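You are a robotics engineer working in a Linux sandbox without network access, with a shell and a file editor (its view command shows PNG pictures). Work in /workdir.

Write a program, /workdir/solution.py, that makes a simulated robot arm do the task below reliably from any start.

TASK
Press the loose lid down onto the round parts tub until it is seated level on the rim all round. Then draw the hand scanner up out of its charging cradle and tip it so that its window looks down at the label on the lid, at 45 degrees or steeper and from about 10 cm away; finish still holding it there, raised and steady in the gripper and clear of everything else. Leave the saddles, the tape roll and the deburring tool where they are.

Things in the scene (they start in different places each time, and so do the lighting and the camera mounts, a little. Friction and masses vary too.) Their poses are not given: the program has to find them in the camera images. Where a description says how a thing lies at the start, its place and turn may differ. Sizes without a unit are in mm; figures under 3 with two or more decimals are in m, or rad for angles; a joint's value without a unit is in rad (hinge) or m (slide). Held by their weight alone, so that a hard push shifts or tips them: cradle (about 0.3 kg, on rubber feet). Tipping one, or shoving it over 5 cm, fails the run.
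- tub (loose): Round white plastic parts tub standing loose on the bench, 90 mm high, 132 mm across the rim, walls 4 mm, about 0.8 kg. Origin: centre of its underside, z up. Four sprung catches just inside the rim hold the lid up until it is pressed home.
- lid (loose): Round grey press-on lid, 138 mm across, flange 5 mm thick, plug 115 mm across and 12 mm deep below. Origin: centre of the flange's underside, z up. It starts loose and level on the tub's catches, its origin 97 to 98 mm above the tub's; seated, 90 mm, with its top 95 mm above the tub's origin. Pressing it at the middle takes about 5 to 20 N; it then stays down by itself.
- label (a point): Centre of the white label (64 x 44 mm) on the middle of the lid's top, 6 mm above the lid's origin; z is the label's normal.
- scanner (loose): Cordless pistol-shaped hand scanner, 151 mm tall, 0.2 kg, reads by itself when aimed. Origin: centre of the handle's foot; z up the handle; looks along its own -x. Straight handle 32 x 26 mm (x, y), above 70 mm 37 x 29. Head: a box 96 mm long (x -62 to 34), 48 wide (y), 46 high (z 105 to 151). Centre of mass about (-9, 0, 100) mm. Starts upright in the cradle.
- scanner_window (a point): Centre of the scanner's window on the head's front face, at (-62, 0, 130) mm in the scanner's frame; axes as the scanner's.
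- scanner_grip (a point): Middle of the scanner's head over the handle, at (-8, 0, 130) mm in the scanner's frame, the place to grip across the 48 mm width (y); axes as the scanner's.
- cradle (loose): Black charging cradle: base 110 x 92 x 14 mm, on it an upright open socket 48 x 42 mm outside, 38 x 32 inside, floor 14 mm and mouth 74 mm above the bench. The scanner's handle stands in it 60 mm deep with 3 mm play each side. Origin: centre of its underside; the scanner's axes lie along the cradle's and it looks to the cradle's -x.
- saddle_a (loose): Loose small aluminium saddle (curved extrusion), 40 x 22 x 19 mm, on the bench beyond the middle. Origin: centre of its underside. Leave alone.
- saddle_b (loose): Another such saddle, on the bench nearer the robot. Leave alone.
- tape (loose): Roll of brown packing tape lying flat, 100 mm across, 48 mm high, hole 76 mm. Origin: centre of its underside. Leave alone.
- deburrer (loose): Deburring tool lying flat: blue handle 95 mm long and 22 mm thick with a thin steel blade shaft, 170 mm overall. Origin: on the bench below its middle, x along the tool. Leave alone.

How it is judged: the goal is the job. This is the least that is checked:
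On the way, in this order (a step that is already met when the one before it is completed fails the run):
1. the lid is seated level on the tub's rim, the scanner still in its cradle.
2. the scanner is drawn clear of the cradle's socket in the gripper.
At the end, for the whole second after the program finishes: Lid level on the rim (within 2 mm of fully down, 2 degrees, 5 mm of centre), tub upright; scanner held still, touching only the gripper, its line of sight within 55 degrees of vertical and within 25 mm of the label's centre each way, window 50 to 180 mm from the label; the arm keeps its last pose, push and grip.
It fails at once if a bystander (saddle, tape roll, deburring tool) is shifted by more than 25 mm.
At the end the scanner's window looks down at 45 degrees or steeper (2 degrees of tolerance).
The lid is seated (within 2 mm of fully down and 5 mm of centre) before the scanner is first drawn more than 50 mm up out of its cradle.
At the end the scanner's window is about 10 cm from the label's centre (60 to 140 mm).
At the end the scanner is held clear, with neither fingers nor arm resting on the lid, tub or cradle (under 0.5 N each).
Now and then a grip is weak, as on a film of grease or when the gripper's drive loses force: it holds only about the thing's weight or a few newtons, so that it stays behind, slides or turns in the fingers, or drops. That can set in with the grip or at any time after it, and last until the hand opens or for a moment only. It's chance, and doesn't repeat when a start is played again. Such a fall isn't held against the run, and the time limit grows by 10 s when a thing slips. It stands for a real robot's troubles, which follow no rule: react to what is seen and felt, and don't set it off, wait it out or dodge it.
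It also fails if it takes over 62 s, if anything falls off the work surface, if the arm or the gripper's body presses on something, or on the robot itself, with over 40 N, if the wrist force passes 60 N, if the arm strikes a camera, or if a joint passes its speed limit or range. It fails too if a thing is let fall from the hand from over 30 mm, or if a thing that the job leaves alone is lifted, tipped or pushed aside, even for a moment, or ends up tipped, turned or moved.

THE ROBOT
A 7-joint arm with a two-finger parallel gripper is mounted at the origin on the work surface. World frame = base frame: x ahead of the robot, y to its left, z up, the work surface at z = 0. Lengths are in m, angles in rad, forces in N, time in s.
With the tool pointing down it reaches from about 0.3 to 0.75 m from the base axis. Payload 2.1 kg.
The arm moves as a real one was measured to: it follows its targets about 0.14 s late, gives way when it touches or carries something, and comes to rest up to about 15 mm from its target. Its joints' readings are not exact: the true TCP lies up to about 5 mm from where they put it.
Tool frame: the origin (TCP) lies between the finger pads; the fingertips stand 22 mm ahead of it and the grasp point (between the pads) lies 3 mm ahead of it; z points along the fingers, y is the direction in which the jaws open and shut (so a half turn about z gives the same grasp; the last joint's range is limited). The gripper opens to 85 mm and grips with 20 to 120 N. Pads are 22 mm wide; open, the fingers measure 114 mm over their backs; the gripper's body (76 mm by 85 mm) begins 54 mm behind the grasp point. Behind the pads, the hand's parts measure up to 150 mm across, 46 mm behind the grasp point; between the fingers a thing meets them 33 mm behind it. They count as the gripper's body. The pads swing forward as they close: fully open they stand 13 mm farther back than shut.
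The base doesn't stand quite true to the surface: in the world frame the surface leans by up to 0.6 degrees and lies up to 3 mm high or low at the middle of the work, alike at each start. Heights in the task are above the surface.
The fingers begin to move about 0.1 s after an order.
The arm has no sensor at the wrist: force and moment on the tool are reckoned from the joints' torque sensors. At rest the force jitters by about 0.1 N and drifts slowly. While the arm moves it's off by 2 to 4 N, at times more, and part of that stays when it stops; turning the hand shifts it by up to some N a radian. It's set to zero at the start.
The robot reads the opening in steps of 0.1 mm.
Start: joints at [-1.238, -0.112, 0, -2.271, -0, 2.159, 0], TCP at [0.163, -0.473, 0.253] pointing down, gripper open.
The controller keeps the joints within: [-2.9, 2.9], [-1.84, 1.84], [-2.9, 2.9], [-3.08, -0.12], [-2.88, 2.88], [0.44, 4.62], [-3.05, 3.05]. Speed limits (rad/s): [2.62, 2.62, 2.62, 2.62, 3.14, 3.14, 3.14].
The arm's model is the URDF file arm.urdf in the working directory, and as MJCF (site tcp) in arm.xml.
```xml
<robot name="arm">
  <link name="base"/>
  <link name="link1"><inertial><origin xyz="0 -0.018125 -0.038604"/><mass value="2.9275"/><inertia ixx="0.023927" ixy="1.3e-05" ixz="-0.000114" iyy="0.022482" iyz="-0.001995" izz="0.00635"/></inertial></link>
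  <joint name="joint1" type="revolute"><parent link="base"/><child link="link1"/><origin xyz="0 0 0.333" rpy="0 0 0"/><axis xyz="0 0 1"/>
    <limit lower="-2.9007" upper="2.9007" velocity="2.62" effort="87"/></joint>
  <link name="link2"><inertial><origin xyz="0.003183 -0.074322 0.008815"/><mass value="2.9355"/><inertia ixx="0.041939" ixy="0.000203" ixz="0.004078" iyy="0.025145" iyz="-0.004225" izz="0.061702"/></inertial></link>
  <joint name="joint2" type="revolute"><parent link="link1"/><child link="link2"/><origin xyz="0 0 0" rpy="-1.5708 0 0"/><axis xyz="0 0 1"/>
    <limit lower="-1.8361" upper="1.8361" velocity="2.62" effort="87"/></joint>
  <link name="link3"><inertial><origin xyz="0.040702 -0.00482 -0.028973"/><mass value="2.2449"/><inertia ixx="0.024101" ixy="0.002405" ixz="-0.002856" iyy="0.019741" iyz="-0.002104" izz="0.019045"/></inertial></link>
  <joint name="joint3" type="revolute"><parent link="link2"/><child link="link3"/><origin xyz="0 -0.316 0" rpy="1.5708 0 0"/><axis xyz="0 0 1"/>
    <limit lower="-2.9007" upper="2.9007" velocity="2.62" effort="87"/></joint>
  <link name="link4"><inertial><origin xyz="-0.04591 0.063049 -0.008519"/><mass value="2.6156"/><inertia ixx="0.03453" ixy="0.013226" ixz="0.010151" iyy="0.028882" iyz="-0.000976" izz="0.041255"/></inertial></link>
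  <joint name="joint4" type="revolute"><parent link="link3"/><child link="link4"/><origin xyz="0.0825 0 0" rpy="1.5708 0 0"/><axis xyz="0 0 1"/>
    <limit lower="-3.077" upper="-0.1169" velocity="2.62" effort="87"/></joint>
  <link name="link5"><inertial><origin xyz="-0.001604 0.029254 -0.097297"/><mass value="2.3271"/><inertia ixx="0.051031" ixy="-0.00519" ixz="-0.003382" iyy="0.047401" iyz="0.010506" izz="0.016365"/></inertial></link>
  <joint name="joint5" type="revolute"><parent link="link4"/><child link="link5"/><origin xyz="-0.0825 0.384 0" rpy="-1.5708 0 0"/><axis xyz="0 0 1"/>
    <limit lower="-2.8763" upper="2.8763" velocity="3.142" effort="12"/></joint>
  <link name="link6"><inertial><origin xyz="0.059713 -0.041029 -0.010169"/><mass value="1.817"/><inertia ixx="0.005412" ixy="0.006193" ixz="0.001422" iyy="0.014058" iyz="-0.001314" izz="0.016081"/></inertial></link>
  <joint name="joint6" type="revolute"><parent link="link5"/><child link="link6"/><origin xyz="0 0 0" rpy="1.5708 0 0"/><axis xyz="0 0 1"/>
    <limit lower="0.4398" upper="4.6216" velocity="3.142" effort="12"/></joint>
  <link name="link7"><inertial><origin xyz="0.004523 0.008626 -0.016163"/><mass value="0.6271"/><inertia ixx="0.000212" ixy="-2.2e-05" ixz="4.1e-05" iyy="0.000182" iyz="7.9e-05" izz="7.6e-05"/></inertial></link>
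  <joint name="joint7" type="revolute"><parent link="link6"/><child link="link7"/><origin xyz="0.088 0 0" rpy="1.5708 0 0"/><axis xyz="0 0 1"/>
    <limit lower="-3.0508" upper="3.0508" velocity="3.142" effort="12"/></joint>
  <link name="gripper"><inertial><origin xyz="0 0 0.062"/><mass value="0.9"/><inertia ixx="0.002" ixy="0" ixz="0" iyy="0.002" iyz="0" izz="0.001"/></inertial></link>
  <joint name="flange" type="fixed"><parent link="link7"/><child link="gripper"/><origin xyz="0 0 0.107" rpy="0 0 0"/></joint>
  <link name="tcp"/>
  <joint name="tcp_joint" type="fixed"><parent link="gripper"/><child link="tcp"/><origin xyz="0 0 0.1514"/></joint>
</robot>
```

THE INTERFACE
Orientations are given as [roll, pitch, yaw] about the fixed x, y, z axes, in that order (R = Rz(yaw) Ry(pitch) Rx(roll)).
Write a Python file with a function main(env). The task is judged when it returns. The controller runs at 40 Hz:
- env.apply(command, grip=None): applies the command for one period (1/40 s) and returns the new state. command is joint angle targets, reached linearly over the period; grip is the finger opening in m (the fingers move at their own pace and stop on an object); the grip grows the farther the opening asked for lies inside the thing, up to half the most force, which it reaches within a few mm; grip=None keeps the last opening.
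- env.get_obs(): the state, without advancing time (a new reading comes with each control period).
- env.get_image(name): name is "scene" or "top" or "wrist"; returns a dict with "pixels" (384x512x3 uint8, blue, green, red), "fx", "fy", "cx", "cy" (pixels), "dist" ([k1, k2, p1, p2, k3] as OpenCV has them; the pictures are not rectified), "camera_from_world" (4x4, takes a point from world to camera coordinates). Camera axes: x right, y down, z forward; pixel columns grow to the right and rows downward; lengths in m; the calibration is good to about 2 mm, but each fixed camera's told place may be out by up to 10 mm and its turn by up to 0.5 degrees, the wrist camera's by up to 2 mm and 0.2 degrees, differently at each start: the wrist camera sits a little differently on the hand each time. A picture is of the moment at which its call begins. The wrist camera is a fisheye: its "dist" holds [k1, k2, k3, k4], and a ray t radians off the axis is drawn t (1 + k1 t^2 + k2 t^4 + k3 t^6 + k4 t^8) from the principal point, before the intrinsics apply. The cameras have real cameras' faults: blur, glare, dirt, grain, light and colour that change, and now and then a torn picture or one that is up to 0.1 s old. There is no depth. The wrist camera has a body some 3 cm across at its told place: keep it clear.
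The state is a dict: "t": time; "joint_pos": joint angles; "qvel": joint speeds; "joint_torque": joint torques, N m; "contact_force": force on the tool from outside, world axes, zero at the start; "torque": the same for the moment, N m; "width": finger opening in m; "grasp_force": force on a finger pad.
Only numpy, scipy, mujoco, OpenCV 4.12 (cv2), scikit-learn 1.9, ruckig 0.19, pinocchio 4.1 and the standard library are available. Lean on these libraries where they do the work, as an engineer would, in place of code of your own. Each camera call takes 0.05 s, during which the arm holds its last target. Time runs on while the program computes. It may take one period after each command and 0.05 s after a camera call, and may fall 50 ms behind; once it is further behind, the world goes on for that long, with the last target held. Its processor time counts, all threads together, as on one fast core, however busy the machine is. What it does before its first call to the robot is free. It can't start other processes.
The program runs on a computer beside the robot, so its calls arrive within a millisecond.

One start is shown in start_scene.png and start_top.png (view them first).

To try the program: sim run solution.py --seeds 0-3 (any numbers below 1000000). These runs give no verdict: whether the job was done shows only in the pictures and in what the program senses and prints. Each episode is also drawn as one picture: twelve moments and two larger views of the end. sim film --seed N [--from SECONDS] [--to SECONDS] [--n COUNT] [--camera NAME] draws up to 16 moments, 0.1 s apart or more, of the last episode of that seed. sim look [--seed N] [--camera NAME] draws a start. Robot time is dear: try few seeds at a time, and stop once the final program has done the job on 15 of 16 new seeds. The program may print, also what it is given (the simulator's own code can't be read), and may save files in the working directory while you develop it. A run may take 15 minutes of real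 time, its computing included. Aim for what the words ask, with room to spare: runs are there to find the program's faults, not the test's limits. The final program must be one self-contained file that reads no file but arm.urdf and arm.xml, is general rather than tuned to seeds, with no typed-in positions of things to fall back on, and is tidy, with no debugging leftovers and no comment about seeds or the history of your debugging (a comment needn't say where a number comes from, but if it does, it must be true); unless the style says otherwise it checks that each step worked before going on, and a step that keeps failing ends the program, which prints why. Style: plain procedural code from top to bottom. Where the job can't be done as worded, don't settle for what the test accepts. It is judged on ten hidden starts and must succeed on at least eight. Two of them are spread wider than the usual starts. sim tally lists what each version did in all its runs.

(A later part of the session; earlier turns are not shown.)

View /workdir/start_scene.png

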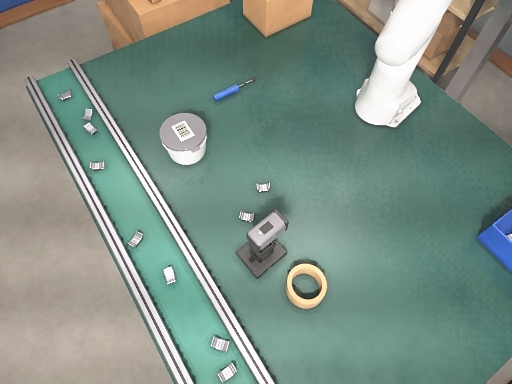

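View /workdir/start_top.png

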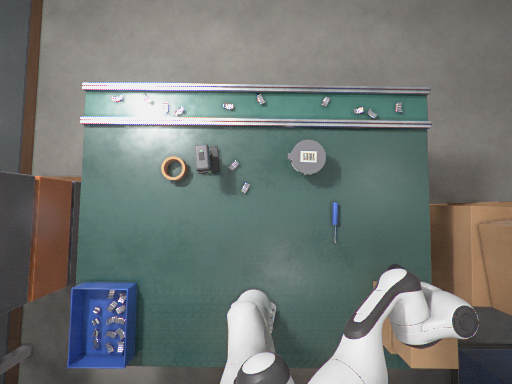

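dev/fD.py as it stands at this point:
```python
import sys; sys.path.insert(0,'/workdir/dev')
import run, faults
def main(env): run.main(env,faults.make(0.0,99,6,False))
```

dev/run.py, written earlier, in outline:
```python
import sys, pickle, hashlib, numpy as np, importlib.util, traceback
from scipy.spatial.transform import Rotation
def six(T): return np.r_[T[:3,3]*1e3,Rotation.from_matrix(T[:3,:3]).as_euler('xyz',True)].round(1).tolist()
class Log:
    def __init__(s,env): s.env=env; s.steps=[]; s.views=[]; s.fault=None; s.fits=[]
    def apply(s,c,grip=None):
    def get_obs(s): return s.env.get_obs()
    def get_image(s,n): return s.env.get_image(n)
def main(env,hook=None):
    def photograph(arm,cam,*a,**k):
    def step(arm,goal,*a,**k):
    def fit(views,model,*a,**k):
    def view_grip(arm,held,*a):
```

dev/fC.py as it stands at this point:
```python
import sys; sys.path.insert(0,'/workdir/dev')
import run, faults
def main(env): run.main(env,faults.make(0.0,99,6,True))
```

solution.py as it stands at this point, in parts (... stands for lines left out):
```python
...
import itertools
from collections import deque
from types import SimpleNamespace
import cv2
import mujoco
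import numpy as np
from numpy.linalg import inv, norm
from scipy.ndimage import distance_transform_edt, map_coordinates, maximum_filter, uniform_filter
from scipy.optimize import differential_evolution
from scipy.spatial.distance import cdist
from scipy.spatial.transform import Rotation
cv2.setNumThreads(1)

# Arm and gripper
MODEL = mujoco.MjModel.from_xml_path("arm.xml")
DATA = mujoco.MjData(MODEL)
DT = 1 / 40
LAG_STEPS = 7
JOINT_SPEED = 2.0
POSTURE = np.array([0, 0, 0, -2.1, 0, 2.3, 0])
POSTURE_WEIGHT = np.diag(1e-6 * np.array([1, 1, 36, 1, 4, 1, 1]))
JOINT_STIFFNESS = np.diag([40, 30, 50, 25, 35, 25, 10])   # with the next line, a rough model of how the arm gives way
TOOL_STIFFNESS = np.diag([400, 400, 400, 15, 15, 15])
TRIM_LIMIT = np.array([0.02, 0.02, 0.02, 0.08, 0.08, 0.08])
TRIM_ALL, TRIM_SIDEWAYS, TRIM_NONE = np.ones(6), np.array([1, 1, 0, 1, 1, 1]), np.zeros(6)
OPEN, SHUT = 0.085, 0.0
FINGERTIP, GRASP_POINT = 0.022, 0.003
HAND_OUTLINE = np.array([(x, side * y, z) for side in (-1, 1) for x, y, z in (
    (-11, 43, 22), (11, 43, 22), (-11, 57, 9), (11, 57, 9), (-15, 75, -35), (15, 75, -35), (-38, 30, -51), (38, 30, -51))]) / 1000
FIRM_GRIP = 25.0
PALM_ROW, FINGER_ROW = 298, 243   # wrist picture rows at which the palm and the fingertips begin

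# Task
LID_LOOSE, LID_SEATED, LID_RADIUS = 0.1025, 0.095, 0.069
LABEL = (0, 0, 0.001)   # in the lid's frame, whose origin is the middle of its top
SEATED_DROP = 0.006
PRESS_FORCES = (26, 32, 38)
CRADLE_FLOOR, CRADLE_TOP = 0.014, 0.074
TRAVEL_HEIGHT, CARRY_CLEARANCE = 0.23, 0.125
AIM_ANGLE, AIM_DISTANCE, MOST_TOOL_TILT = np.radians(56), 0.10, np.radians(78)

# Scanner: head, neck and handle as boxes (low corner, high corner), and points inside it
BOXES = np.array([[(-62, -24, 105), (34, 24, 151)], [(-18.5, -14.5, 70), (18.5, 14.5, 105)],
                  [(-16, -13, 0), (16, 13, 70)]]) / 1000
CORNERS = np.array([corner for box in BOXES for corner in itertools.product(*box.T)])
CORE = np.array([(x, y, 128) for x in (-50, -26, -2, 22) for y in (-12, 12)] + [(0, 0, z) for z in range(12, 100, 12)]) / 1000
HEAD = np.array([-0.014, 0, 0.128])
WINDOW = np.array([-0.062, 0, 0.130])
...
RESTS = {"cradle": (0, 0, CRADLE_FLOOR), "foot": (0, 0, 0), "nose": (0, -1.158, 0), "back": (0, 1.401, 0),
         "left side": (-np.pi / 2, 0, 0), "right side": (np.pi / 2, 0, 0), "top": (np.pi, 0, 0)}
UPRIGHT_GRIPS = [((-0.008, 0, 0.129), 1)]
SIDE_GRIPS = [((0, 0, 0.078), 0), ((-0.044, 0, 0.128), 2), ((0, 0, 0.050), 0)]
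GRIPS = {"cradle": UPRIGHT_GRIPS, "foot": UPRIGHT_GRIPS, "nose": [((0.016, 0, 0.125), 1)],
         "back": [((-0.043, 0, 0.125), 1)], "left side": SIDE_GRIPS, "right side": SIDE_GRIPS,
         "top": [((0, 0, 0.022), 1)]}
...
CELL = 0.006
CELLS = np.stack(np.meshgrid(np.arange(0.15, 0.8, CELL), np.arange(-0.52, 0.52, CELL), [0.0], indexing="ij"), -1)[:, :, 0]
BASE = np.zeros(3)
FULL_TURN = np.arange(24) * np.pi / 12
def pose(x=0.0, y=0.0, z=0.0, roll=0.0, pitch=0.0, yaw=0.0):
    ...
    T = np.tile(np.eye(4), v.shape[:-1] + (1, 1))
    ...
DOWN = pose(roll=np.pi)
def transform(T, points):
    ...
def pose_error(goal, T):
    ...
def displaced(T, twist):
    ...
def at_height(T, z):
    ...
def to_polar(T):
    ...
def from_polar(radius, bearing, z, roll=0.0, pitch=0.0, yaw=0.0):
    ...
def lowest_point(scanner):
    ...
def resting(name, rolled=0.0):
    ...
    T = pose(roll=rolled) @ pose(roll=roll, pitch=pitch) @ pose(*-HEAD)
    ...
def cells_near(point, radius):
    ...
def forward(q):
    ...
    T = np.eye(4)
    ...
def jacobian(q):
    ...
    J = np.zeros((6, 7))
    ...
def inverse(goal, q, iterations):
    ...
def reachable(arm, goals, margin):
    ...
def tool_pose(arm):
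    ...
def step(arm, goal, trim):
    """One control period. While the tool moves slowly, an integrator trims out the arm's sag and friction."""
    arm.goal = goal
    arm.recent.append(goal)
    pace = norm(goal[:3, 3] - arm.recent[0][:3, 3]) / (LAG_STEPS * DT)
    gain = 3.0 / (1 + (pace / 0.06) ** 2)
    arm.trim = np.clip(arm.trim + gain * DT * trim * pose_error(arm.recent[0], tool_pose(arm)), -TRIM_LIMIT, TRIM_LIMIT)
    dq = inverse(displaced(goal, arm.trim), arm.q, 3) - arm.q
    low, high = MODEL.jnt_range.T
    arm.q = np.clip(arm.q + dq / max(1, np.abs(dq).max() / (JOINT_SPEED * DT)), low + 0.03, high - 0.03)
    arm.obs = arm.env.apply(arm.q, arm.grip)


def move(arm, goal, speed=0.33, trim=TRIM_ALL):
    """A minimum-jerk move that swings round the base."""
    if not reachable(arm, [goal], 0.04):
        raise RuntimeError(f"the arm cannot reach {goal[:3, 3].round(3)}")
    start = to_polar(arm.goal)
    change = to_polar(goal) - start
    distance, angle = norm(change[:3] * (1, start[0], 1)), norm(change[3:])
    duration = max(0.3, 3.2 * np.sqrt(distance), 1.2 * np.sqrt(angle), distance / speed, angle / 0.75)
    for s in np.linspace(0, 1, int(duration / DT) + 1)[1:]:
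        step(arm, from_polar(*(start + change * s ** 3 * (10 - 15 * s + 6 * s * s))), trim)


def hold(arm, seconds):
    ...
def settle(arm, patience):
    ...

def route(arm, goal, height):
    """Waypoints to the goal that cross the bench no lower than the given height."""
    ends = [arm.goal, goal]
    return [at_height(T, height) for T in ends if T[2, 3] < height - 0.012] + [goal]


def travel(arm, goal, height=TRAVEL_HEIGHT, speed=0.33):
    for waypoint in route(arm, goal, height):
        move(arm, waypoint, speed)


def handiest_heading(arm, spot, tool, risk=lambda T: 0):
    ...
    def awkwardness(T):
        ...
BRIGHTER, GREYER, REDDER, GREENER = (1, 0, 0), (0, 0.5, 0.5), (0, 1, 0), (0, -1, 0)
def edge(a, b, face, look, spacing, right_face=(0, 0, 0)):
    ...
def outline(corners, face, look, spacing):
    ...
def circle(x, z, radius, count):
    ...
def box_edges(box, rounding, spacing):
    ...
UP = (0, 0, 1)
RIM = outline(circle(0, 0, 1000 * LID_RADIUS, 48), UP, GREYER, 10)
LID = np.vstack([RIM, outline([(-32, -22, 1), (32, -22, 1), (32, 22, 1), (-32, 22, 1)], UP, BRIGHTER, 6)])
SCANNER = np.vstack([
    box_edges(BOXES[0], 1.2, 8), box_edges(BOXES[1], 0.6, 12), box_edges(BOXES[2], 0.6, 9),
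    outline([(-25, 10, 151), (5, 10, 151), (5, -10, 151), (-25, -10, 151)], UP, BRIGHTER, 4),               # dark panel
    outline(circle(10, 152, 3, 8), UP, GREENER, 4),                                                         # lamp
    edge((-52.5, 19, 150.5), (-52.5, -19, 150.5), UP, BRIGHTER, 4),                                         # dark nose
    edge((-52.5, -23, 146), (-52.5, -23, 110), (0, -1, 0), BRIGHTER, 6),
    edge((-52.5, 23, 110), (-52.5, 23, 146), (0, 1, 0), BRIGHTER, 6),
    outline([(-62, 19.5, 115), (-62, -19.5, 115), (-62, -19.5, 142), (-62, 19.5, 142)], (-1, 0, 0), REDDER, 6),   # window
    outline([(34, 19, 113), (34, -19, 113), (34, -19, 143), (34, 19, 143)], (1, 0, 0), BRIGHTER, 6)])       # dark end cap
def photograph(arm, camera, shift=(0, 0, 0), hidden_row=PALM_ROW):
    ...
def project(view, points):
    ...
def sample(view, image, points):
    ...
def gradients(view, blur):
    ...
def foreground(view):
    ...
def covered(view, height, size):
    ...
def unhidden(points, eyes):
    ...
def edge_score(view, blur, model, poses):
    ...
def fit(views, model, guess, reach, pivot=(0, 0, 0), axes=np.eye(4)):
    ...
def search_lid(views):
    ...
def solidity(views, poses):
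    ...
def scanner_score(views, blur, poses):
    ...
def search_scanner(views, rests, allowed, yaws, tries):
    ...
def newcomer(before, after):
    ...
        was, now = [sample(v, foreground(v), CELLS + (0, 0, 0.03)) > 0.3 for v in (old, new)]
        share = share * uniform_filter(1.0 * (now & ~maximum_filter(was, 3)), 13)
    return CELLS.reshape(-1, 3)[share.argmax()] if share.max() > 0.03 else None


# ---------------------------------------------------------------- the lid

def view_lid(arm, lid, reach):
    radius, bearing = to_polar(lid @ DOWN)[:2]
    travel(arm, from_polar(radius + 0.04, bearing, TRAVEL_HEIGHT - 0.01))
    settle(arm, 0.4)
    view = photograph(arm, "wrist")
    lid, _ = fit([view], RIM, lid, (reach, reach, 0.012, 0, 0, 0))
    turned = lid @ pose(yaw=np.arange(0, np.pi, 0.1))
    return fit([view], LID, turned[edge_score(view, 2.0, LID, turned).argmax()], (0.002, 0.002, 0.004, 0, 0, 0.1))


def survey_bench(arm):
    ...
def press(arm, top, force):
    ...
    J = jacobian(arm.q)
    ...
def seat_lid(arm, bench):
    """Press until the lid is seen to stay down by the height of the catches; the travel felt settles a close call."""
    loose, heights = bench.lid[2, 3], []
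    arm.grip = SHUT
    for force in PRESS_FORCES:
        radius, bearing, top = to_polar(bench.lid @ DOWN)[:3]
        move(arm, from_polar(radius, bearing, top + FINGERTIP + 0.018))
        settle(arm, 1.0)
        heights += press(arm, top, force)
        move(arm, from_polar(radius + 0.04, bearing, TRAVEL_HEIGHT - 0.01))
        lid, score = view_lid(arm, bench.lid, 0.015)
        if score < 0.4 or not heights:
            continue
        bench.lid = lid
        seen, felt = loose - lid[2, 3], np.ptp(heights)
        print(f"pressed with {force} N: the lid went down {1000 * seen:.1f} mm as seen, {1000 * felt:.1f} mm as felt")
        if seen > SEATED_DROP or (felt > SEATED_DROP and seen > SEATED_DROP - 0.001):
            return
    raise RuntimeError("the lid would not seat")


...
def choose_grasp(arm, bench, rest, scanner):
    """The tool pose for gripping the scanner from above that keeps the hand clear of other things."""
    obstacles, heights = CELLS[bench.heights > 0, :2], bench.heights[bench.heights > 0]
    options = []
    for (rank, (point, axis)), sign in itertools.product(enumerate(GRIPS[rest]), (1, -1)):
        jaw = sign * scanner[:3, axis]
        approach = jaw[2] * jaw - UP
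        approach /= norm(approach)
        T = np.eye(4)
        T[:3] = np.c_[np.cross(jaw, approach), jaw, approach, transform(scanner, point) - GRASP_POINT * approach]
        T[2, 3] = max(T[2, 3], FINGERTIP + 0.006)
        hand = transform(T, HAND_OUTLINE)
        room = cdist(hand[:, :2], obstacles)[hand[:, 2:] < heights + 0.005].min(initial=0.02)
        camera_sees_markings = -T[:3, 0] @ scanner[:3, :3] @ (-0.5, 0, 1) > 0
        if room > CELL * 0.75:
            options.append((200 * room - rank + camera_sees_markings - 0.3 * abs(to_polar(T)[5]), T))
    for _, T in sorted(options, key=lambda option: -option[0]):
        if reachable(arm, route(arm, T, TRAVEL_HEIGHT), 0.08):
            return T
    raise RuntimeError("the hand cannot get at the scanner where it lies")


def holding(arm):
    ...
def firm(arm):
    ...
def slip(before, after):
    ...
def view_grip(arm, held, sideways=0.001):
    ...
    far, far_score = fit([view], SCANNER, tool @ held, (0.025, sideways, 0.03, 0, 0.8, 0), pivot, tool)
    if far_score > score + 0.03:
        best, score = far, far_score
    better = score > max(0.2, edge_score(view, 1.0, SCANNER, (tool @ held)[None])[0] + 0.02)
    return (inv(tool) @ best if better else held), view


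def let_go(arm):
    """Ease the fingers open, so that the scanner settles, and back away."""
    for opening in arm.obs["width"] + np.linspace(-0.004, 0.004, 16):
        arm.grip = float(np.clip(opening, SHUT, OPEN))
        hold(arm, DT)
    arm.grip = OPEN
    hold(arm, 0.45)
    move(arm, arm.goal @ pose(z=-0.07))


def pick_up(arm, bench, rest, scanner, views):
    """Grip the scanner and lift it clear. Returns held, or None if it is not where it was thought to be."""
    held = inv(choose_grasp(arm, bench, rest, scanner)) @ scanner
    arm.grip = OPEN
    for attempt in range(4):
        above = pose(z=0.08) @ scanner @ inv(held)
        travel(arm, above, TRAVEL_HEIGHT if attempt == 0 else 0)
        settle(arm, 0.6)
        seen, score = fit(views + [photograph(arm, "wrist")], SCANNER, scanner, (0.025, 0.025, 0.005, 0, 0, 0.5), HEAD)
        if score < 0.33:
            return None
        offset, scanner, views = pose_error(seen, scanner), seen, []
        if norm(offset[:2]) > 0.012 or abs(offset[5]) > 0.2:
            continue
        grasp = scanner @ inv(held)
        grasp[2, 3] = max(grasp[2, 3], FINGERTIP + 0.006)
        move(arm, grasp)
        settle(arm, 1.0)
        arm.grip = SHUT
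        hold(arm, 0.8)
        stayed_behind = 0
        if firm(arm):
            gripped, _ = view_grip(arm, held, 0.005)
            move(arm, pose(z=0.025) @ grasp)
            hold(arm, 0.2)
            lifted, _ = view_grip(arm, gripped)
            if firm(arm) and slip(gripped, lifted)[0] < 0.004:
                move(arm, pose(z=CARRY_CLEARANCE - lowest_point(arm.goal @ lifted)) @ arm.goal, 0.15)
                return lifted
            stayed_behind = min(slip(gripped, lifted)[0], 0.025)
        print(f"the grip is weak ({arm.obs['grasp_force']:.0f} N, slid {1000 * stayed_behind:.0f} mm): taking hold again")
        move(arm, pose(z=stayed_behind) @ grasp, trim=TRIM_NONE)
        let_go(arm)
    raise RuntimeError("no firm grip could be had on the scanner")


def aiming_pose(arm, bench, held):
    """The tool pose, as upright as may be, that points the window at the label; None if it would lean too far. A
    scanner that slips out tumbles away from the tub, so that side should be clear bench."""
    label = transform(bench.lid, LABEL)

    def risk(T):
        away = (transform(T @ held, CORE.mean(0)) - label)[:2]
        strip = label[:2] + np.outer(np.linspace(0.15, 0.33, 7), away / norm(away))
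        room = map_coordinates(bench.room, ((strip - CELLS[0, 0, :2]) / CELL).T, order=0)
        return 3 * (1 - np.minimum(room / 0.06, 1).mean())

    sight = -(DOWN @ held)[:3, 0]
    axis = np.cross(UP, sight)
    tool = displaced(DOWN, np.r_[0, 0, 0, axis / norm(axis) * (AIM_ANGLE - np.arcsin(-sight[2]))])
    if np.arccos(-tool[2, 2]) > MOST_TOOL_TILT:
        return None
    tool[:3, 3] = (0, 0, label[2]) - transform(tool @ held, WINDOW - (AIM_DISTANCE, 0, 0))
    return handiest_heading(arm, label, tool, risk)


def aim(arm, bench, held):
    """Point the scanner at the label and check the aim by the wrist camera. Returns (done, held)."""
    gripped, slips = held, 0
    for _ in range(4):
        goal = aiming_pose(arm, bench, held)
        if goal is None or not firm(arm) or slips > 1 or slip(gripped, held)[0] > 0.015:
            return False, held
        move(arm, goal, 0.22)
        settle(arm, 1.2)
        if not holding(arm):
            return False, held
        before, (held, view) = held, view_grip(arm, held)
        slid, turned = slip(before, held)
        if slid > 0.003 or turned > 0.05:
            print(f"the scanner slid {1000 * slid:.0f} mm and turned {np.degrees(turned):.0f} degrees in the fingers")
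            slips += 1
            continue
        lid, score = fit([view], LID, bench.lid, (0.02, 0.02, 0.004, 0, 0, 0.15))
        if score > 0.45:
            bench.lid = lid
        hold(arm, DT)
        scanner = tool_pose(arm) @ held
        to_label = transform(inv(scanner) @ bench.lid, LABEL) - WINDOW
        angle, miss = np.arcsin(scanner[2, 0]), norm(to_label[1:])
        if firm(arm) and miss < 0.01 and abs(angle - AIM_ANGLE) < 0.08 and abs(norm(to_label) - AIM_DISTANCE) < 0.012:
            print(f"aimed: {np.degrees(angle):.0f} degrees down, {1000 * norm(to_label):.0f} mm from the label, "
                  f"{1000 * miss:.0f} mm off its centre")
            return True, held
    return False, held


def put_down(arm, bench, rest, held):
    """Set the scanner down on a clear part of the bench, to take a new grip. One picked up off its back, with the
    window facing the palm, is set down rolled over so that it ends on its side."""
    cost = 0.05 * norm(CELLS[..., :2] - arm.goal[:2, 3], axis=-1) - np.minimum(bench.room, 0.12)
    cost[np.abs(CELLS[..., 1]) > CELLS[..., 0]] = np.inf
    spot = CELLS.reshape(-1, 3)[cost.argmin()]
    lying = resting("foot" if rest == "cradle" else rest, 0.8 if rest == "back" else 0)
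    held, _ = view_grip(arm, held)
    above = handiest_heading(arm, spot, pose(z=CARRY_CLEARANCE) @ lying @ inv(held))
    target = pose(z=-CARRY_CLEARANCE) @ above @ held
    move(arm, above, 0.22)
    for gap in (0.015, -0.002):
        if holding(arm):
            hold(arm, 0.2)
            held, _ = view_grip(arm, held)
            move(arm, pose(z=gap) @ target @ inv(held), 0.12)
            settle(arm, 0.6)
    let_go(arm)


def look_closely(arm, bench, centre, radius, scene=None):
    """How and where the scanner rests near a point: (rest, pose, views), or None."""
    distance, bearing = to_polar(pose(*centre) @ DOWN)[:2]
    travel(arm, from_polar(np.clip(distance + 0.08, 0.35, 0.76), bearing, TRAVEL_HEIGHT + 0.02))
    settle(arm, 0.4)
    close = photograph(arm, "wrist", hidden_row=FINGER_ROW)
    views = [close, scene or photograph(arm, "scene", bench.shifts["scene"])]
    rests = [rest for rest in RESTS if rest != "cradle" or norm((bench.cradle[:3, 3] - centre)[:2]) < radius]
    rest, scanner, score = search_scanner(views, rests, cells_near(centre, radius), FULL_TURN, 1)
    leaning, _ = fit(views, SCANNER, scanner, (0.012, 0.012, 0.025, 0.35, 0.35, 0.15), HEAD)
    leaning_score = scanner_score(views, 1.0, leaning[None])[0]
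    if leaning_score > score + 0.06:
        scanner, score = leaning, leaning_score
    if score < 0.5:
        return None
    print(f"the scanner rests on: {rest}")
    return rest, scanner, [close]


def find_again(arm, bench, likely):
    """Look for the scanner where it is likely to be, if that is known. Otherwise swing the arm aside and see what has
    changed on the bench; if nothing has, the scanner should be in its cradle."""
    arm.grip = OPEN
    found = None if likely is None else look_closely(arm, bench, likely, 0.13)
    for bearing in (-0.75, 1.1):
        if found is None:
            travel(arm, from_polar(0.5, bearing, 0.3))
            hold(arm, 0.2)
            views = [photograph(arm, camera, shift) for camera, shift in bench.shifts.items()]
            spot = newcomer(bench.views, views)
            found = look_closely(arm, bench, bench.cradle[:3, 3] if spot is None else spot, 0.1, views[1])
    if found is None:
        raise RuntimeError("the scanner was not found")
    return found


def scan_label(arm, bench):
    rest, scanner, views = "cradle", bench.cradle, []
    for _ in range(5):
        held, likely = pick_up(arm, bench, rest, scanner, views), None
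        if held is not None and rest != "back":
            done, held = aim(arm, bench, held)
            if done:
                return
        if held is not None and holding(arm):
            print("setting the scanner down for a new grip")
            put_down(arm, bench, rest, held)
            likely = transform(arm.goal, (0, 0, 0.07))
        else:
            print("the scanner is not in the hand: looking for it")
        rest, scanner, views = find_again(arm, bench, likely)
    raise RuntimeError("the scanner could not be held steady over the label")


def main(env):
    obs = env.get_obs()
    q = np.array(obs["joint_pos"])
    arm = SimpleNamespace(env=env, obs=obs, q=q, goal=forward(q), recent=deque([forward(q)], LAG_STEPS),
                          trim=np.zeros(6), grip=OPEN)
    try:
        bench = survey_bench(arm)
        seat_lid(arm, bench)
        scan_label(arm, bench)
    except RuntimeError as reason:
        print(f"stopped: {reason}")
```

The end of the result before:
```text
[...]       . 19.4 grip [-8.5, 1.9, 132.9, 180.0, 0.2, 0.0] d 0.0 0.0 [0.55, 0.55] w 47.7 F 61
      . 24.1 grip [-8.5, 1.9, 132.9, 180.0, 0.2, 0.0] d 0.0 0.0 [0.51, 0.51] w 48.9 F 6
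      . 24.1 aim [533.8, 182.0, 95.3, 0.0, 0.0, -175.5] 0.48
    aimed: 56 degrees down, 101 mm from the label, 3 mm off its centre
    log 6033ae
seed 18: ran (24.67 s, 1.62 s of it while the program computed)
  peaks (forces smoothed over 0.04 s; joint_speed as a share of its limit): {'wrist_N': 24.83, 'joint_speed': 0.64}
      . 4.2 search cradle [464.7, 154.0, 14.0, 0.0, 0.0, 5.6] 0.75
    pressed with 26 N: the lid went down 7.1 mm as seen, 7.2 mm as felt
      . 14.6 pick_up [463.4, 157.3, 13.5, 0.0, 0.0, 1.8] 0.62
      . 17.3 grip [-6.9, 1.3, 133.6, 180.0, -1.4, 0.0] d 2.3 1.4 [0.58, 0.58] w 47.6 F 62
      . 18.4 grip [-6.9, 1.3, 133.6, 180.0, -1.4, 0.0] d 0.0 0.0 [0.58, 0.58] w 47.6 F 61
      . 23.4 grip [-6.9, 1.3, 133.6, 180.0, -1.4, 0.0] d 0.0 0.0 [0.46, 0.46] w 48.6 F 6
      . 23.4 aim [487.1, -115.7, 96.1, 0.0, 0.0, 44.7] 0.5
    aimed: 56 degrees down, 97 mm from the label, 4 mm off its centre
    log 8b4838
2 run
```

```bash
cd /workdir; sed -i 's/FIRM_GRIP = 25.0/FIRM_GRIP = 40.0/' solution.py; sed -i 's/99,6,/99,2.6,/' dev/fC.py
F='grep -v -e view_lid -e drawn -e printed'
sim run dev/fD.py --seeds 21,22 | $F; sim run dev/fC.py --seeds 17,18 | $F
```

```text
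seed 21: ran (58.45 s, 4.47 s of it while the program computed)
  peaks (forces smoothed over 0.04 s; joint_speed as a share of its limit): {'wrist_N': 25.28, 'joint_speed': 0.68}
      . 4.6 search cradle [555.9, -157.4, 14.0, 0.0, 0.0, -20.9] 0.8
    pressed with 26 N: the lid went down 6.9 mm as seen, 7.4 mm as felt
      . 15.1 pick_up [557.0, -156.1, 11.7, 0.0, 0.0, -21.4] 0.6
      . 17.8 grip [-7.3, 1.1, 134.3, 180.0, -0.7, 0.0] d 2.6 0.7 [0.56, 0.56] w 47.6 F 62
      . 18.8 grip [-7.3, 1.1, 134.3, 180.0, -0.7, 0.0] d 0.0 0.0 [0.57, 0.57] w 47.4 F 62
      . 24.9 grip [-6.6, 1.3, 132.5, 180.0, -1.3, 0.0] d 1.9 0.6 [0.57, 0.57] w 48.3 F 6
      . 24.9 aim [563.9, 131.7, 95.1, 0.0, 0.0, 27.8] 0.53
    setting the scanner down for a new grip
      . 25.3 grip [-6.6, 1.3, 132.5, 180.0, -1.3, 0.0] d 0.0 0.0 [0.58, 0.58] w 48.3 F 6
      . 27.1 grip [-6.6, 1.3, 132.5, 180.0, -1.3, 0.0] d 0.0 0.0 [0.6, 0.6] w 48.3 F 6
      . 29.5 grip [-6.6, 1.3, 132.5, 180.0, -1.3, 0.0] d 0.0 0.0 [0.61, 0.61] w 48.3 F 6
      . 37.7 search foot [381.1, 20.6, 0.0, 0.0, 0.0, -135.0] 0.83
      . 37.9 look_closely [380.3, 22.9, 3.5, -0.9, 0.5, -134.7] 0.55
    the scanner rests on: foot
      . 42.6 pick_up [381.2, 21.6, -0.8, 0.0, 0.0, -134.8] 0.68
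    the grip is weak (32 N, slid 0 mm): taking hold again
      . 48.8 pick_up [379.7, 21.3, -1.3, 0.0, 0.0, -134.6] 0.69
      . 52.1 grip [-9.3, 1.2, 129.6, 180.0, 0.2, 0.0] d 3.0 0.2 [0.57, 0.57] w 47.4 F 63
      . 53.1 grip [-9.3, 1.2, 129.6, 180.0, 0.2, 0.0] d 0.0 0.0 [0.57, 0.57] w 47.4 F 63
      . 57.1 grip [-9.3, 1.2, 129.6, 180.0, 0.2, 0.0] d 0.0 0.0 [0.54, 0.54] w 47.4 F 63
      . 57.1 aim [564.2, 131.7, 95.1, 0.0, 0.0, 28.6] 0.53
    aimed: 56 degrees down, 102 mm from the label, 3 mm off its centre
    log f6d179
seed 22: ran (49.84 s, 5.14 s of it while the program computed)
  peaks (forces smoothed over 0.04 s; joint_speed as a share of its limit): {'wrist_N': 26.89, 'joint_speed': 0.65}
      . 3.8 search cradle [541.3, 189.3, 14.0, 0.0, 0.0, 19.0] 0.77
    pressed with 26 N: the lid went down 6.7 mm as seen, 7.1 mm as felt
      . 14.6 pick_up [541.4, 192.1, 10.2, 0.0, 0.0, 15.3] 0.42
      . 17.4 grip [-7.7, 1.9, 133.6, 180.0, -0.7, 0.0] d 2.5 0.7 [0.29, 0.25] w 47.6 F 62
      . 18.5 grip [-7.7, 1.9, 133.6, 180.0, -0.7, 0.0] d 0.0 0.0 [0.28, 0.28] w 47.6 F 61
      . 23.8 grip [-7.9, 1.5, 132.5, 180.0, -0.8, 0.0] d 1.1 0.0 [0.48, 0.48] w 48.6 F 6
      . 23.8 aim [563.4, -243.5, 95.4, 0.0, 0.0, 15.7] 0.54
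    setting the scanner down for a new grip
      . 24.2 grip [-7.9, 1.5, 132.5, 180.0, -0.8, 0.0] d 0.0 0.0 [0.48, 0.48] w 48.6 F 6
      . 26.0 grip [-7.9, 1.5, 132.5, 180.0, -0.8, 0.0] d 0.0 0.0 [0.54, 0.54] w 48.6 F 6
      . 28.4 grip [-7.9, 1.5, 132.5, 180.0, -0.8, 0.0] d 0.0 0.0 [0.55, 0.55] w 48.6 F 6
      . 35.8 search foot [441.9, -84.5, 0.0, 0.0, 0.0, 76.9] 0.93
      . 35.9 look_closely [441.5, -85.3, 2.3, 0.1, 0.5, 76.7] 0.64
    the scanner rests on: foot
      . 39.6 pick_up [442.3, -83.5, 1.3, 0.0, 0.0, 76.7] 0.66
      . 42.8 grip [-10.0, 0.9, 136.9, 180.0, -0.8, 0.0] d 5.4 0.8 [0.59, 0.59] w 47.4 F 64
      . 43.9 grip [-10.0, 0.9, 136.9, 180.0, -0.8, 0.0] d 0.0 0.0 [0.58, 0.58] w 47.4 F 64
      . 48.5 grip [-10.0, 0.9, 136.9, 180.0, -0.8, 0.0] d 0.0 0.0 [0.54, 0.54] w 47.4 F 64
      . 48.5 aim [561.3, -243.1, 96.6, 0.0, 0.0, 15.9] 0.59
    aimed: 56 degrees down, 99 mm from the label, 0 mm off its centre
    log 24d8bd
2 run
seed 17: ran (61.35 s, 9.07 s of it while the program computed)
  peaks (forces smoothed over 0.04 s; joint_speed as a share of its limit): {'wrist_N': 25.17, 'joint_speed': 0.64}
      . 4.9 search cradle [598.2, -199.0, 14.0, 0.0, 0.0, 8.6] 0.77
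    pressed with 26 N: the lid went down 6.8 mm as seen, 7.2 mm as felt
      . 15.5 pick_up [597.8, -201.2, 14.8, 0.0, 0.0, 3.2] 0.62
      . 18.6 grip [-8.6, 2.0, 132.9, 180.0, 0.3, 0.0] d 2.2 0.3 [0.55, 0.55] w 47.7 F 61
      . 19.6 grip [-8.6, 2.0, 132.9, 180.0, 0.3, 0.0] d 0.0 0.0 [0.56, 0.56] w 47.7 F 61
      . 24.3 grip [-24.0, 2.6, 150.5, 180.0, 18.1, 0.0] d 23.4 17.8 [0.16, 0.21] w 48.7 F 0
    the scanner slid 23 mm and turned 18 degrees in the fingers
    setting the scanner down for a new grip
      . 24.7 grip [-24.0, 2.6, 150.5, 180.0, 18.1, 0.0] d 0.0 0.0 [0.22, 0.22] w 48.7 F 0
      . 27.2 grip [-24.0, 2.6, 150.5, 180.0, 18.1, 0.0] d 0.0 0.0 [0.0, 0.1] w 48.4 F 0
      . 29.9 grip [-24.0, 2.6, 150.5, 180.0, 18.1, 0.0] d 0.0 0.0 [0.03, 0.09] w 48.1 F 0
      . 38.5 search right side [546.1, 81.3, 24.0, 90.0, 0.0, -143.9] 0.4
      . 38.9 look_closely [538.7, 81.1, 31.3, 97.8, 2.2, -151.0] 0.2
      . 47.4 search right side [371.2, 444.1, 24.0, 90.0, 0.0, -80.4] 0.72
      . 47.7 look_closely [371.3, 444.1, 38.8, 95.2, -2.3, -80.6] 0.45
    the scanner rests on: right side
      . 51.1 pick_up [370.8, 444.6, 21.5, 90.0, 0.0, -80.9] 0.42
      . 54.5 grip [1.4, 8.1, 76.6, 180.0, 85.4, 90.0] d 4.6 4.6 [0.36, 0.36] w 36.2 F 60
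      . 55.6 grip [1.7, 7.7, 74.9, 180.0, 84.0, 90.0] d 1.8 1.4 [0.38, 0.38] w 36.2 F 60
      . 60.0 grip [0.8, 7.3, 73.5, -180.0, 83.7, 90.0] d 1.7 0.3 [0.38, 0.38] w 36.2 F 60
      . 60.0 aim [533.3, 181.7, 100.4, 0.0, 0.0, 0.9] 0.67
    aimed: 56 degrees down, 99 mm from the label, 2 mm off its centre
    log 6033ae
seed 18: ran (25.06 s, 2.11 s of it while the program computed)
  peaks (forces smoothed over 0.04 s; joint_speed as a share of its limit): {'wrist_N': 25.64, 'joint_speed': 0.64}
      . 4.4 search cradle [464.7, 154.1, 14.0, 0.0, 0.0, 6.5] 0.75
    pressed with 26 N: the lid went down 7.6 mm as seen, 7.2 mm as felt
      . 14.8 pick_up [462.6, 157.0, 15.4, 0.0, 0.0, 2.3] 0.62
      . 17.5 grip [-7.9, 1.2, 135.2, 180.0, -0.5, 0.0] d 3.4 0.5 [0.6, 0.6] w 47.4 F 62
      . 18.6 grip [-7.9, 1.2, 135.2, 180.0, -0.5, 0.0] d 0.0 0.0 [0.6, 0.6] w 47.4 F 62
      . 23.7 grip [-7.9, 1.2, 135.2, 180.0, -0.5, 0.0] d 0.0 0.0 [0.09, 0.16] w 48.3 F 0
      . 23.7 aim [487.6, -115.2, 96.2, 0.0, 0.0, 44.8] 0.54
    aimed: 56 degrees down, 98 mm from the label, 3 mm off its centre
    log 8b4838
2 run
```

```bash
cd /workdir; python - <<'E'
s=open('solution.py').read()
def rep(a,b):
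    global s
    assert a in s,a
    s=s.replace(a,b)
a=s.index("def let_go"); b=s.index("def aiming_pose")
s=s[:a]+'''def ease_open(arm):
    """Open the fingers gently at first, so that the scanner settles."""
    for opening in arm.obs["width"] + np.linspace(-0.004, 0.004, 16):
        arm.grip = float(np.clip(opening, SHUT, OPEN))
        hold(arm, DT)
    arm.grip = OPEN
    hold(arm, 0.45)


def take_hold(arm):
    """Close the fingers, once more if the grip feels weak. Returns whether it is firm."""
    for _ in range(2):
        arm.grip = SHUT
        hold(arm, 0.8)
        if firm(arm):
            return True
        print(f"the grip is weak ({arm.obs['grasp_force']:.0f} N): opening again")
        ease_open(arm)
    return False


def pick_up(arm, bench, rest, scanner, views):
    """Grip the scanner, try the grip with a short lift, then lift it clear. Returns held, or None if the scanner is not
    where it was thought to be."""
    planned = inv(choose_grasp(arm, bench, rest, scanner)) @ scanner
    arm.grip = OPEN
    for attempt in range(4):
        travel(arm, pose(z=0.08) @ scanner @ inv(planned), TRAVEL_HEIGHT if attempt == 0 else 0)
        settle(arm, 0.6)
        seen, score = fit(views + [photograph(arm, "wrist")], SCANNER, scanner, (0.025, 0.025, 0.005, 0, 0, 0.5), HEAD)
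        if score < 0.28:
            return None
        offset, scanner, views = pose_error(seen, scanner), seen, []
        if norm(offset[:2]) > 0.012 or abs(offset[5]) > 0.2:
            continue
        grasp = scanner @ inv(planned)
        grasp[2, 3] = max(grasp[2, 3], LOWEST_TOOL)
        move(arm, grasp)
        settle(arm, 1.0)
        if not take_hold(arm):
            continue
        gripped, _ = view_grip(arm, planned, 0.005)
        move(arm, pose(z=TRIAL_LIFT) @ grasp)
        hold(arm, 0.2)
        held, _ = view_grip(arm, gripped)
        slid = slip(gripped, held)[0]
        if firm(arm) and slid < 0.004:
            move(arm, pose(z=CARRY_CLEARANCE - lowest_point(arm.goal @ held)) @ arm.goal, 0.15)
            return held
        print(f"the grip gave way ({arm.obs['grasp_force']:.0f} N, slid {1000 * slid:.0f} mm): taking hold again")
        if holding(arm):
            move(arm, pose(z=min(slid, TRIAL_LIFT)) @ grasp, trim=TRIM_NONE)
        ease_open(arm)
    raise RuntimeError("no firm grip could be had on the scanner")


'''+s[b:]
rep("T[2, 3] = max(T[2, 3], FINGERTIP + 0.006)","T[2, 3] = max(T[2, 3], LOWEST_TOOL)")
rep("TRAVEL_HEIGHT, CARRY_CLEARANCE = 0.23, 0.125","TRAVEL_HEIGHT, LOWEST_TOOL = 0.23, FINGERTIP + 0.006\nTRIAL_LIFT, CARRY_CLEARANCE = 0.025, 0.125")
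rep('''            slips += 1
            continue
''','''            slips += 1
            continue
        if edge_score(view, 1.0, SCANNER, (tool_pose(arm) @ held)[None])[0] < 0.15:
            print("the scanner is not seen in the hand")
            slips += 1
            continue
''')
rep("    let_go(arm)\n","    ease_open(arm)\n    move(arm, arm.goal @ pose(z=-0.08))\n    return target\n")
rep("is set down rolled over so that it ends on its side.","is set down rolled over so that it ends on its side. Returns its pose on release.")
rep('lying = resting("foot" if rest == "cradle" else rest, 0.8','lying = resting(rest, 0.8')
rep("    held, _ = view_grip(arm, held)\n    above","    above")
a=s.index("def scan_label"); b=s.index("def main")
s=s[:a]+'''def scan_label(arm, bench):
    rest, scanner, views = "cradle", bench.cradle, []
    for _ in range(6):
        held = pick_up(arm, bench, rest, scanner, views)
        if held is None:
            print("the scanner is not where it was expected")
            rest, scanner, views = find_again(arm, bench, transform(scanner, HEAD))
            continue
        if rest != "back":
            done, held = aim(arm, bench, held)
            if done:
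                return
        if not holding(arm):
            print("the scanner has dropped")
            rest, scanner, views = find_again(arm, bench)
            continue
        print("setting the scanner down for a new grip")
        rest, views = "foot" if rest == "cradle" else rest, []
        scanner = put_down(arm, bench, rest, held)
        if rest == "back":
            rest, scanner, views = find_again(arm, bench, transform(scanner, HEAD))
    raise RuntimeError("the scanner could not be held steady over the label")


'''+s[b:]
rep("def find_again(arm, bench, likely):","def find_again(arm, bench, likely=None):")
open('solution.py','w').write(s)
E
cat > dev/lay.py <<'E'
def make(pitch,yaw):
    def hook(sol,L):
        aim=sol.aim; S={}
        def aim2(arm,bench,held):
            if S: return aim(arm,bench,held)
            S['x']=1; np=sol.np
            cost=-np.minimum(bench.room,.15); cost[np.abs(sol.CELLS[...,1])>.6*sol.CELLS[...,0]]=9
            p=sol.CELLS.reshape(-1,3)[cost.argmin()]
            T=sol.pose(*p,yaw=yaw)@sol.pose(pitch=pitch)@sol.pose(*-sol.HEAD); T=sol.pose(z=.004-sol.lowest_point(T))@T
            sol.move(arm,sol.pose(z=.12)@T@sol.inv(held)); sol.move(arm,T@sol.inv(held)); sol.hold(arm,.3)
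            arm.grip=.085; sol.hold(arm,.8); sol.move(arm,sol.pose(z=.1)@arm.goal); arm.grip=0.; sol.hold(arm,.7); print('laid',arm.obs['t'])
            return False,held
        sol.aim=aim2
    return hook
E
mk(){ printf "import sys; sys.path.insert(0,'/workdir/dev')\nimport run, lay\ndef main(env): run.main(env,lay.make($2))\n" > dev/f$1.py; }
mk N "-0.75,0.9"; mk K "0.8,-0.9"
F='grep -v -e view_lid -e drawn -e printed'
sim run dev/fN.py --seeds 23 | $F; sim run dev/fK.py --seeds 24 | $F
```

```text
seed 23: ran (22.56 s, 1.91 s of it while the program computed)
  peaks (forces smoothed over 0.04 s; joint_speed as a share of its limit): {'wrist_N': 26.05, 'joint_speed': 0.37}
      . 5.2 search cradle [605.3, -223.8, 14.0, 0.0, 0.0, -20.9] 0.68
    pressed with 26 N: the lid went down 6.2 mm as seen, 7.5 mm as felt
      . 16.2 pick_up [608.2, -225.0, 13.9, 0.0, 0.0, -15.1] 0.42
      . 19.2 grip [-9.5, 1.0, 132.6, 180.0, 1.0, 0.0] d 1.9 1.0 [0.47, 0.47] w 47.4 F 63
      . 20.3 grip [-9.5, 1.0, 132.6, 180.0, 1.0, 0.0] d 0.0 0.0 [0.45, 0.45] w 47.4 F 62
    stopped: the arm cannot reach [0.365 0.093 0.225]
    log 083b66
1 run
seed 24: ran (48.88 s, 4.61 s of it while the program computed)
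  peaks (forces smoothed over 0.04 s; joint_speed as a share of its limit): {'wrist_N': 24.94, 'joint_speed': 0.63}
      . 4.2 search cradle [562.6, 118.7, 14.0, 0.0, 0.0, -17.5] 0.8
    pressed with 26 N: the lid went down 6.7 mm as seen, 7.1 mm as felt
      . 13.9 pick_up [563.7, 119.5, 12.6, 0.0, 0.0, -23.6] 0.67
      . 17.1 grip [-10.1, 2.9, 133.9, 180.0, 0.2, 0.0] d 4.1 0.2 [0.59, 0.59] w 47.6 F 62
      . 18.1 grip [-10.1, 2.9, 133.9, 180.0, 0.2, 0.0] d 0.0 0.0 [0.59, 0.59] w 47.6 F 61
    laid 24.525
    the scanner has dropped
      . 32.5 search right side [281.0, 270.5, 24.0, 90.0, 0.0, 13.2] 0.82
      . 32.8 look_closely [280.5, 269.2, 14.2, 82.7, -0.1, 14.0] 0.56
    the scanner rests on: right side
      . 36.6 pick_up [283.5, 273.8, 19.2, 90.0, 0.0, 12.2] 0.47
      . 40.0 grip [1.2, 5.1, 78.6, -0.0, 87.9, -90.0] d 1.8 2.1 [0.33, 0.35] w 36.1 F 60
      . 41.0 grip [0.4, 5.1, 77.6, 0.0, 89.1, -90.0] d 1.3 1.2 [0.34, 0.34] w 36.1 F 60
      . 46.3 grip [-0.6, 8.5, 76.3, 180.0, 85.0, 90.0] d 3.8 5.9 [0.33, 0.45] w 36.1 F 60
    the scanner slid 4 mm and turned 6 degrees in the fingers
      . 47.5 grip [-0.6, 8.5, 76.3, 180.0, 85.0, 90.0] d 0.0 0.0 [0.45, 0.45] w 36.1 F 60
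      . 47.6 aim [443.1, -92.7, 98.8, 0.0, 0.0, 54.6] 0.62
    aimed: 56 degrees down, 98 mm from the label, 2 mm off its centre
    log aa1e24
1 run
```

```bash
cd /workdir; mk(){ printf "import sys; sys.path.insert(0,'/workdir/dev')\nimport run, lay\ndef main(env): run.main(env,lay.make($2))\n" > dev/f$1.py; }
mk N "-0.8,1.75"; mk K "1.2,-1.3"
F='grep -v -e view_lid -e printed'
sim run dev/fN.py --seeds 23 | $F; sim run dev/fK.py --seeds 24 | $F
```

```text
seed 23: ran (48.37 s, 4.74 s of it while the program computed)
  peaks (forces smoothed over 0.04 s; joint_speed as a share of its limit): {'wrist_N': 25.29, 'joint_speed': 0.64}
      . 5.0 search cradle [605.9, -222.3, 14.0, 0.0, 0.0, -15.8] 0.69
    pressed with 26 N: the lid went down 7.1 mm as seen, 7.1 mm as felt
      . 16.0 pick_up [608.0, -225.0, 15.4, 0.0, 0.0, -14.6] 0.45
      . 19.1 grip [-9.2, 1.1, 132.9, 180.0, 0.6, 0.0] d 1.9 0.6 [0.47, 0.47] w 47.4 F 63
      . 20.2 grip [-9.2, 1.1, 132.9, 180.0, 0.6, 0.0] d 0.0 0.0 [0.45, 0.45] w 47.4 F 62
    laid 27.2167
    the scanner has dropped
      . 34.8 search nose [344.8, 200.6, 14.7, 0.0, -66.3, 100.7] 0.86
      . 35.0 look_closely [341.5, 200.8, 18.1, 8.7, -67.0, 93.2] 0.6
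    the scanner rests on: nose
      . 39.1 pick_up [342.6, 200.3, 17.4, -0.0, -66.3, 102.3] 0.62
      . 42.4 grip [21.9, 0.7, 130.8, 180.0, 64.3, 0.0] d 5.6 2.1 [0.53, 0.53] w 47.3 F 62
      . 43.6 grip [21.9, 0.7, 130.8, 180.0, 64.3, 0.0] d 0.0 0.0 [0.54, 0.54] w 47.3 F 62
      . 47.0 grip [21.9, 0.7, 130.8, 180.0, 64.3, 0.0] d 0.0 0.0 [0.52, 0.52] w 47.3 F 62
      . 47.0 aim [510.4, 232.4, 98.1, 0.0, 0.0, 117.5] 0.48
    aimed: 56 degrees down, 99 mm from the label, 4 mm off its centre
    log 083b66
seed 23 drawn, picture: /workdir/pics/film_57_23.png
1 run
seed 24: stopped at 62.00 s: out of time (62.0 s, 7.57 s of it while the program computed)
  peaks (forces smoothed over 0.04 s; joint_speed as a share of its limit): {'wrist_N': 23.95, 'joint_speed': 0.64}
      . 4.6 search cradle [562.7, 118.6, 14.0, 0.0, 0.0, -17.5] 0.8
    pressed with 26 N: the lid went down 5.9 mm as seen, 7.0 mm as felt
      . 14.7 pick_up [564.0, 119.1, 12.3, 0.0, 0.0, -21.2] 0.68
      . 17.9 grip [-8.6, 2.6, 132.3, 180.0, -0.3, 0.0] d 2.7 0.3 [0.58, 0.58] w 47.4 F 63
      . 18.9 grip [-8.6, 2.6, 132.3, 180.0, -0.3, 0.0] d 0.0 0.0 [0.58, 0.58] w 47.4 F 63
    laid 26.0167
    the scanner has dropped
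      . 35.3 search back [319.3, 306.7, 15.8, -0.0, 80.3, -78.0] 0.8
      . 35.5 look_closely [318.8, 307.5, 21.6, -16.7, 80.3, -95.6] 0.55
    the scanner rests on: back
      . 39.2 pick_up [320.9, 308.5, 13.6, -0.0, 80.3, -77.7] 0.56
      . 42.5 grip [-46.7, -3.0, 127.2, 180.0, 81.1, 180.0] d 3.5 0.8 [0.54, 0.54] w 47.4 F 62
      . 43.5 grip [-46.7, -3.0, 127.2, 180.0, 81.1, 180.0] d 0.0 0.0 [0.54, 0.54] w 47.4 F 62
    setting the scanner down for a new grip
      . 47.2 grip [-46.7, -3.0, 127.2, 180.0, 81.1, 180.0] d 0.0 0.0 [0.55, 0.55] w 47.4 F 62
      . 49.3 grip [-46.7, -3.0, 127.2, 180.0, 81.1, 180.0] d 0.0 0.0 [0.51, 0.51] w 47.4 F 62
      . 57.2 search right side [460.6, 251.8, 24.0, 90.0, 0.0, -67.6] 0.79
      . 57.4 look_closely [459.4, 251.1, 13.3, 82.2, -0.4, -67.4] 0.53
    the scanner rests on: right side
      . 60.4 pick_up [462.4, 251.2, 19.1, 90.0, -0.0, -69.3] 0.45
    log aa1e24
seed 24 drawn, picture: /workdir/pics/film_58_24.png
1 run
```

```bash
cd /workdir; python - <<'E'
s=open('solution.py').read()
def rep(a,b):
    global s
    assert a in s,a
    s=s.replace(a,b)
rep("JOINT_SPEED = 2.0","JOINT_SPEED = 0.78 * np.array([2.62] * 4 + [3.14] * 3)\nBRISK, CAREFUL = (0.42, 0.95), (0.22, 0.75)   # mean speeds of a move: (m/s, rad/s)")
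rep("np.abs(dq).max() / (JOINT_SPEED * DT))","np.abs(dq / (JOINT_SPEED * DT)).max())")
rep("def move(arm, goal, speed=0.33,","def move(arm, goal, speed=BRISK,")
rep("max(0.3, 3.2 * np.sqrt(distance), 1.2 * np.sqrt(angle), distance / speed, angle / 0.75)","max(0.3, 3.0 * np.sqrt(distance), 1.2 * np.sqrt(angle), distance / speed[0], angle / speed[1])")
rep("height=TRAVEL_HEIGHT, speed=0.33):","height=TRAVEL_HEIGHT):"); rep("move(arm, waypoint, speed)","move(arm, waypoint)")
rep("move(arm, goal, 0.22)","move(arm, goal, CAREFUL)"); rep("move(arm, above, 0.22)","move(arm, above, CAREFUL)"); rep("inv(held), 0.12)","inv(held), CAREFUL)")
rep('''            move(arm, pose(z=CARRY_CLEARANCE - lowest_point(arm.goal @ held)) @ arm.goal, 0.15)
            return held
''','''            return lift_clear(arm, held)
''')
rep("def pick_up(",'''def lift_clear(arm, held):
    """Raise the scanner above everything on the bench, further if it slides on the way. Returns held."""
    for _ in range(2):
        missing = CARRY_CLEARANCE - lowest_point(arm.goal @ held)
        if missing > 0.008 and holding(arm):
            move(arm, pose(z=missing) @ arm.goal, CAREFUL)
            hold(arm, 0.1)
            held, _ = view_grip(arm, held)
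    return held


def pick_up(''')
rep("SEATED_DROP - 0.001)","SEATED_DROP - 0.0015)")
rep('''def view_lid(arm, lid, reach):
    radius, bearing = to_polar(lid @ DOWN)[:2]
    travel(arm, from_polar(radius + 0.04, bearing, TRAVEL_HEIGHT - 0.01))
''','''def viewpoint(point, beyond, z):
    """A tool pose somewhat beyond a point, which brings the wrist camera, on the base's side of the hand, over it."""
    return from_polar(np.clip(norm(point[:2]) + beyond, 0.35, 0.75), np.arctan2(point[1], point[0]), z)


def view_lid(arm, lid, reach):
    move(arm, viewpoint(lid[:3, 3], 0.04, TRAVEL_HEIGHT - 0.01))
''')
rep("        move(arm, from_polar(radius + 0.04, bearing, TRAVEL_HEIGHT - 0.01))\n","")
rep('''    distance, bearing = to_polar(pose(*centre) @ DOWN)[:2]
    travel(arm, from_polar(np.clip(distance + 0.08, 0.35, 0.76), bearing, TRAVEL_HEIGHT + 0.02))''','''    travel(arm, viewpoint(centre, 0.08, TRAVEL_HEIGHT + 0.02))''')
rep("    settle(arm, 0.4)\n    view = ","    settle(arm, 0.6)\n    view = ")
open('solution.py','w').write(s)
E
cat > dev/kin.py <<'E'
import sys; sys.path.insert(0,'.')
import solution as S
from solution import *
rng=np.random.default_rng(1); bad=0; out=[]
class Env:
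    def __init__(s): s.t=0; s.err=0; s.low=9
    def apply(s,q,g):
        s.t+=DT; s.err=max(s.err,norm(pose_error(arm.goal,forward(q))[:3])); return dict(joint_pos=q)
S.TRIM_ALL[:]=0
for n in range(80):
    sg=rng.choice([-1,1]); l=np.array([rng.uniform(.32,.68),sg*rng.uniform(.05,.38)]); c=np.array([rng.uniform(.34,.68),-sg*rng.uniform(.05,.36)])
    if norm(l-c)<.2 or max(norm(l),norm(c))>.76: continue
    q=np.array([-1.238,-.112,0,-2.271,0,2.159,0]); env=Env()
    arm=SimpleNamespace(env=env,obs=dict(joint_pos=q),q=q,goal=forward(q),recent=deque([forward(q)],7),trim=np.zeros(6),grip=OPEN)
    h=.095*cells_near(l,.075)+.05*cells_near(c,.06)
    b=SimpleNamespace(lid=pose(*l,.095),heights=h,room=CELL*distance_transform_edt((h==0)&cells_near(BASE,.74)&~cells_near(BASE,.25)))
    sc=pose(*c,.014,yaw=rng.uniform(-1.1,1.1))
    try:
        move(arm,viewpoint(l,.04,.22)); move(arm,viewpoint(l,0,.14)); move(arm,viewpoint(l,.04,.22))
        g=choose_grasp(arm,b,'cradle',sc); held=inv(g)@sc; travel(arm,pose(z=.08)@g); move(arm,g); move(arm,pose(z=.111)@g)
        t=env.t; A=aiming_pose(arm,b,held); move(arm,A,CAREFUL); hold(arm,.3)
        out.append((env.err*1e3,env.t-t,to_polar(A)[5],np.linalg.svd(jacobian(arm.q))[1][-1],min((arm.q-MODEL.jnt_range[:,0]).min(),(MODEL.jnt_range[:,1]-arm.q).min()),arm.q[5],arm.q[3],norm(l)))
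    except RuntimeError as e: print(l,c,e)
np.set_printoptions(precision=2,suppress=True); out=np.array(out); print(len(out)); print(out.min(0),out.max(0),sep='\n'); print(out[np.argsort(-out[:,0])[:6]]); print(np.sort(abs(out[:,2])))
E
python dev/kin.py
```

```text
77
[ 0.    1.93 -2.44  0.01  0.31  1.05 -2.51  0.35]
[24.16  4.33  2.16  0.22  0.88  1.85 -0.49  0.74]
[[24.16  3.9  -1.63  0.22  0.6   1.7  -2.24  0.47]
 [ 8.55  3.38  1.57  0.21  0.67  1.73 -2.1   0.52]
 [ 5.77  3.85  1.63  0.21  0.61  1.69 -2.2   0.48]
 [ 5.63  3.35  1.76  0.17  0.68  1.57 -1.76  0.58]
 [ 5.26  2.95  1.57  0.22  0.59  1.74 -2.38  0.43]
 [ 3.61  4.33  1.92  0.01  0.37  1.15 -0.49  0.73]]
[1.38 1.52 1.53 1.55 1.57 1.57 1.57 1.57 1.57 1.58 1.59 1.6  1.6  1.6
 1.6  1.6  1.6  1.63 1.63 1.64 1.64 1.65 1.65 1.65 1.66 1.66 1.67 1.68
 1.69 1.7  1.7  1.7  1.71 1.71 1.72 1.72 1.72 1.73 1.73 1.74 1.74 1.74
 1.74 1.74 1.76 1.76 1.76 1.76 1.77 1.77 1.78 1.78 1.78 1.78 1.79 1.79
 1.79 1.8  1.81 1.82 1.83 1.83 1.84 1.84 1.85 1.87 1.9  1.91 1.92 1.95
 2.03 2.12 2.16 2.19 2.34 2.41 2.44]
```

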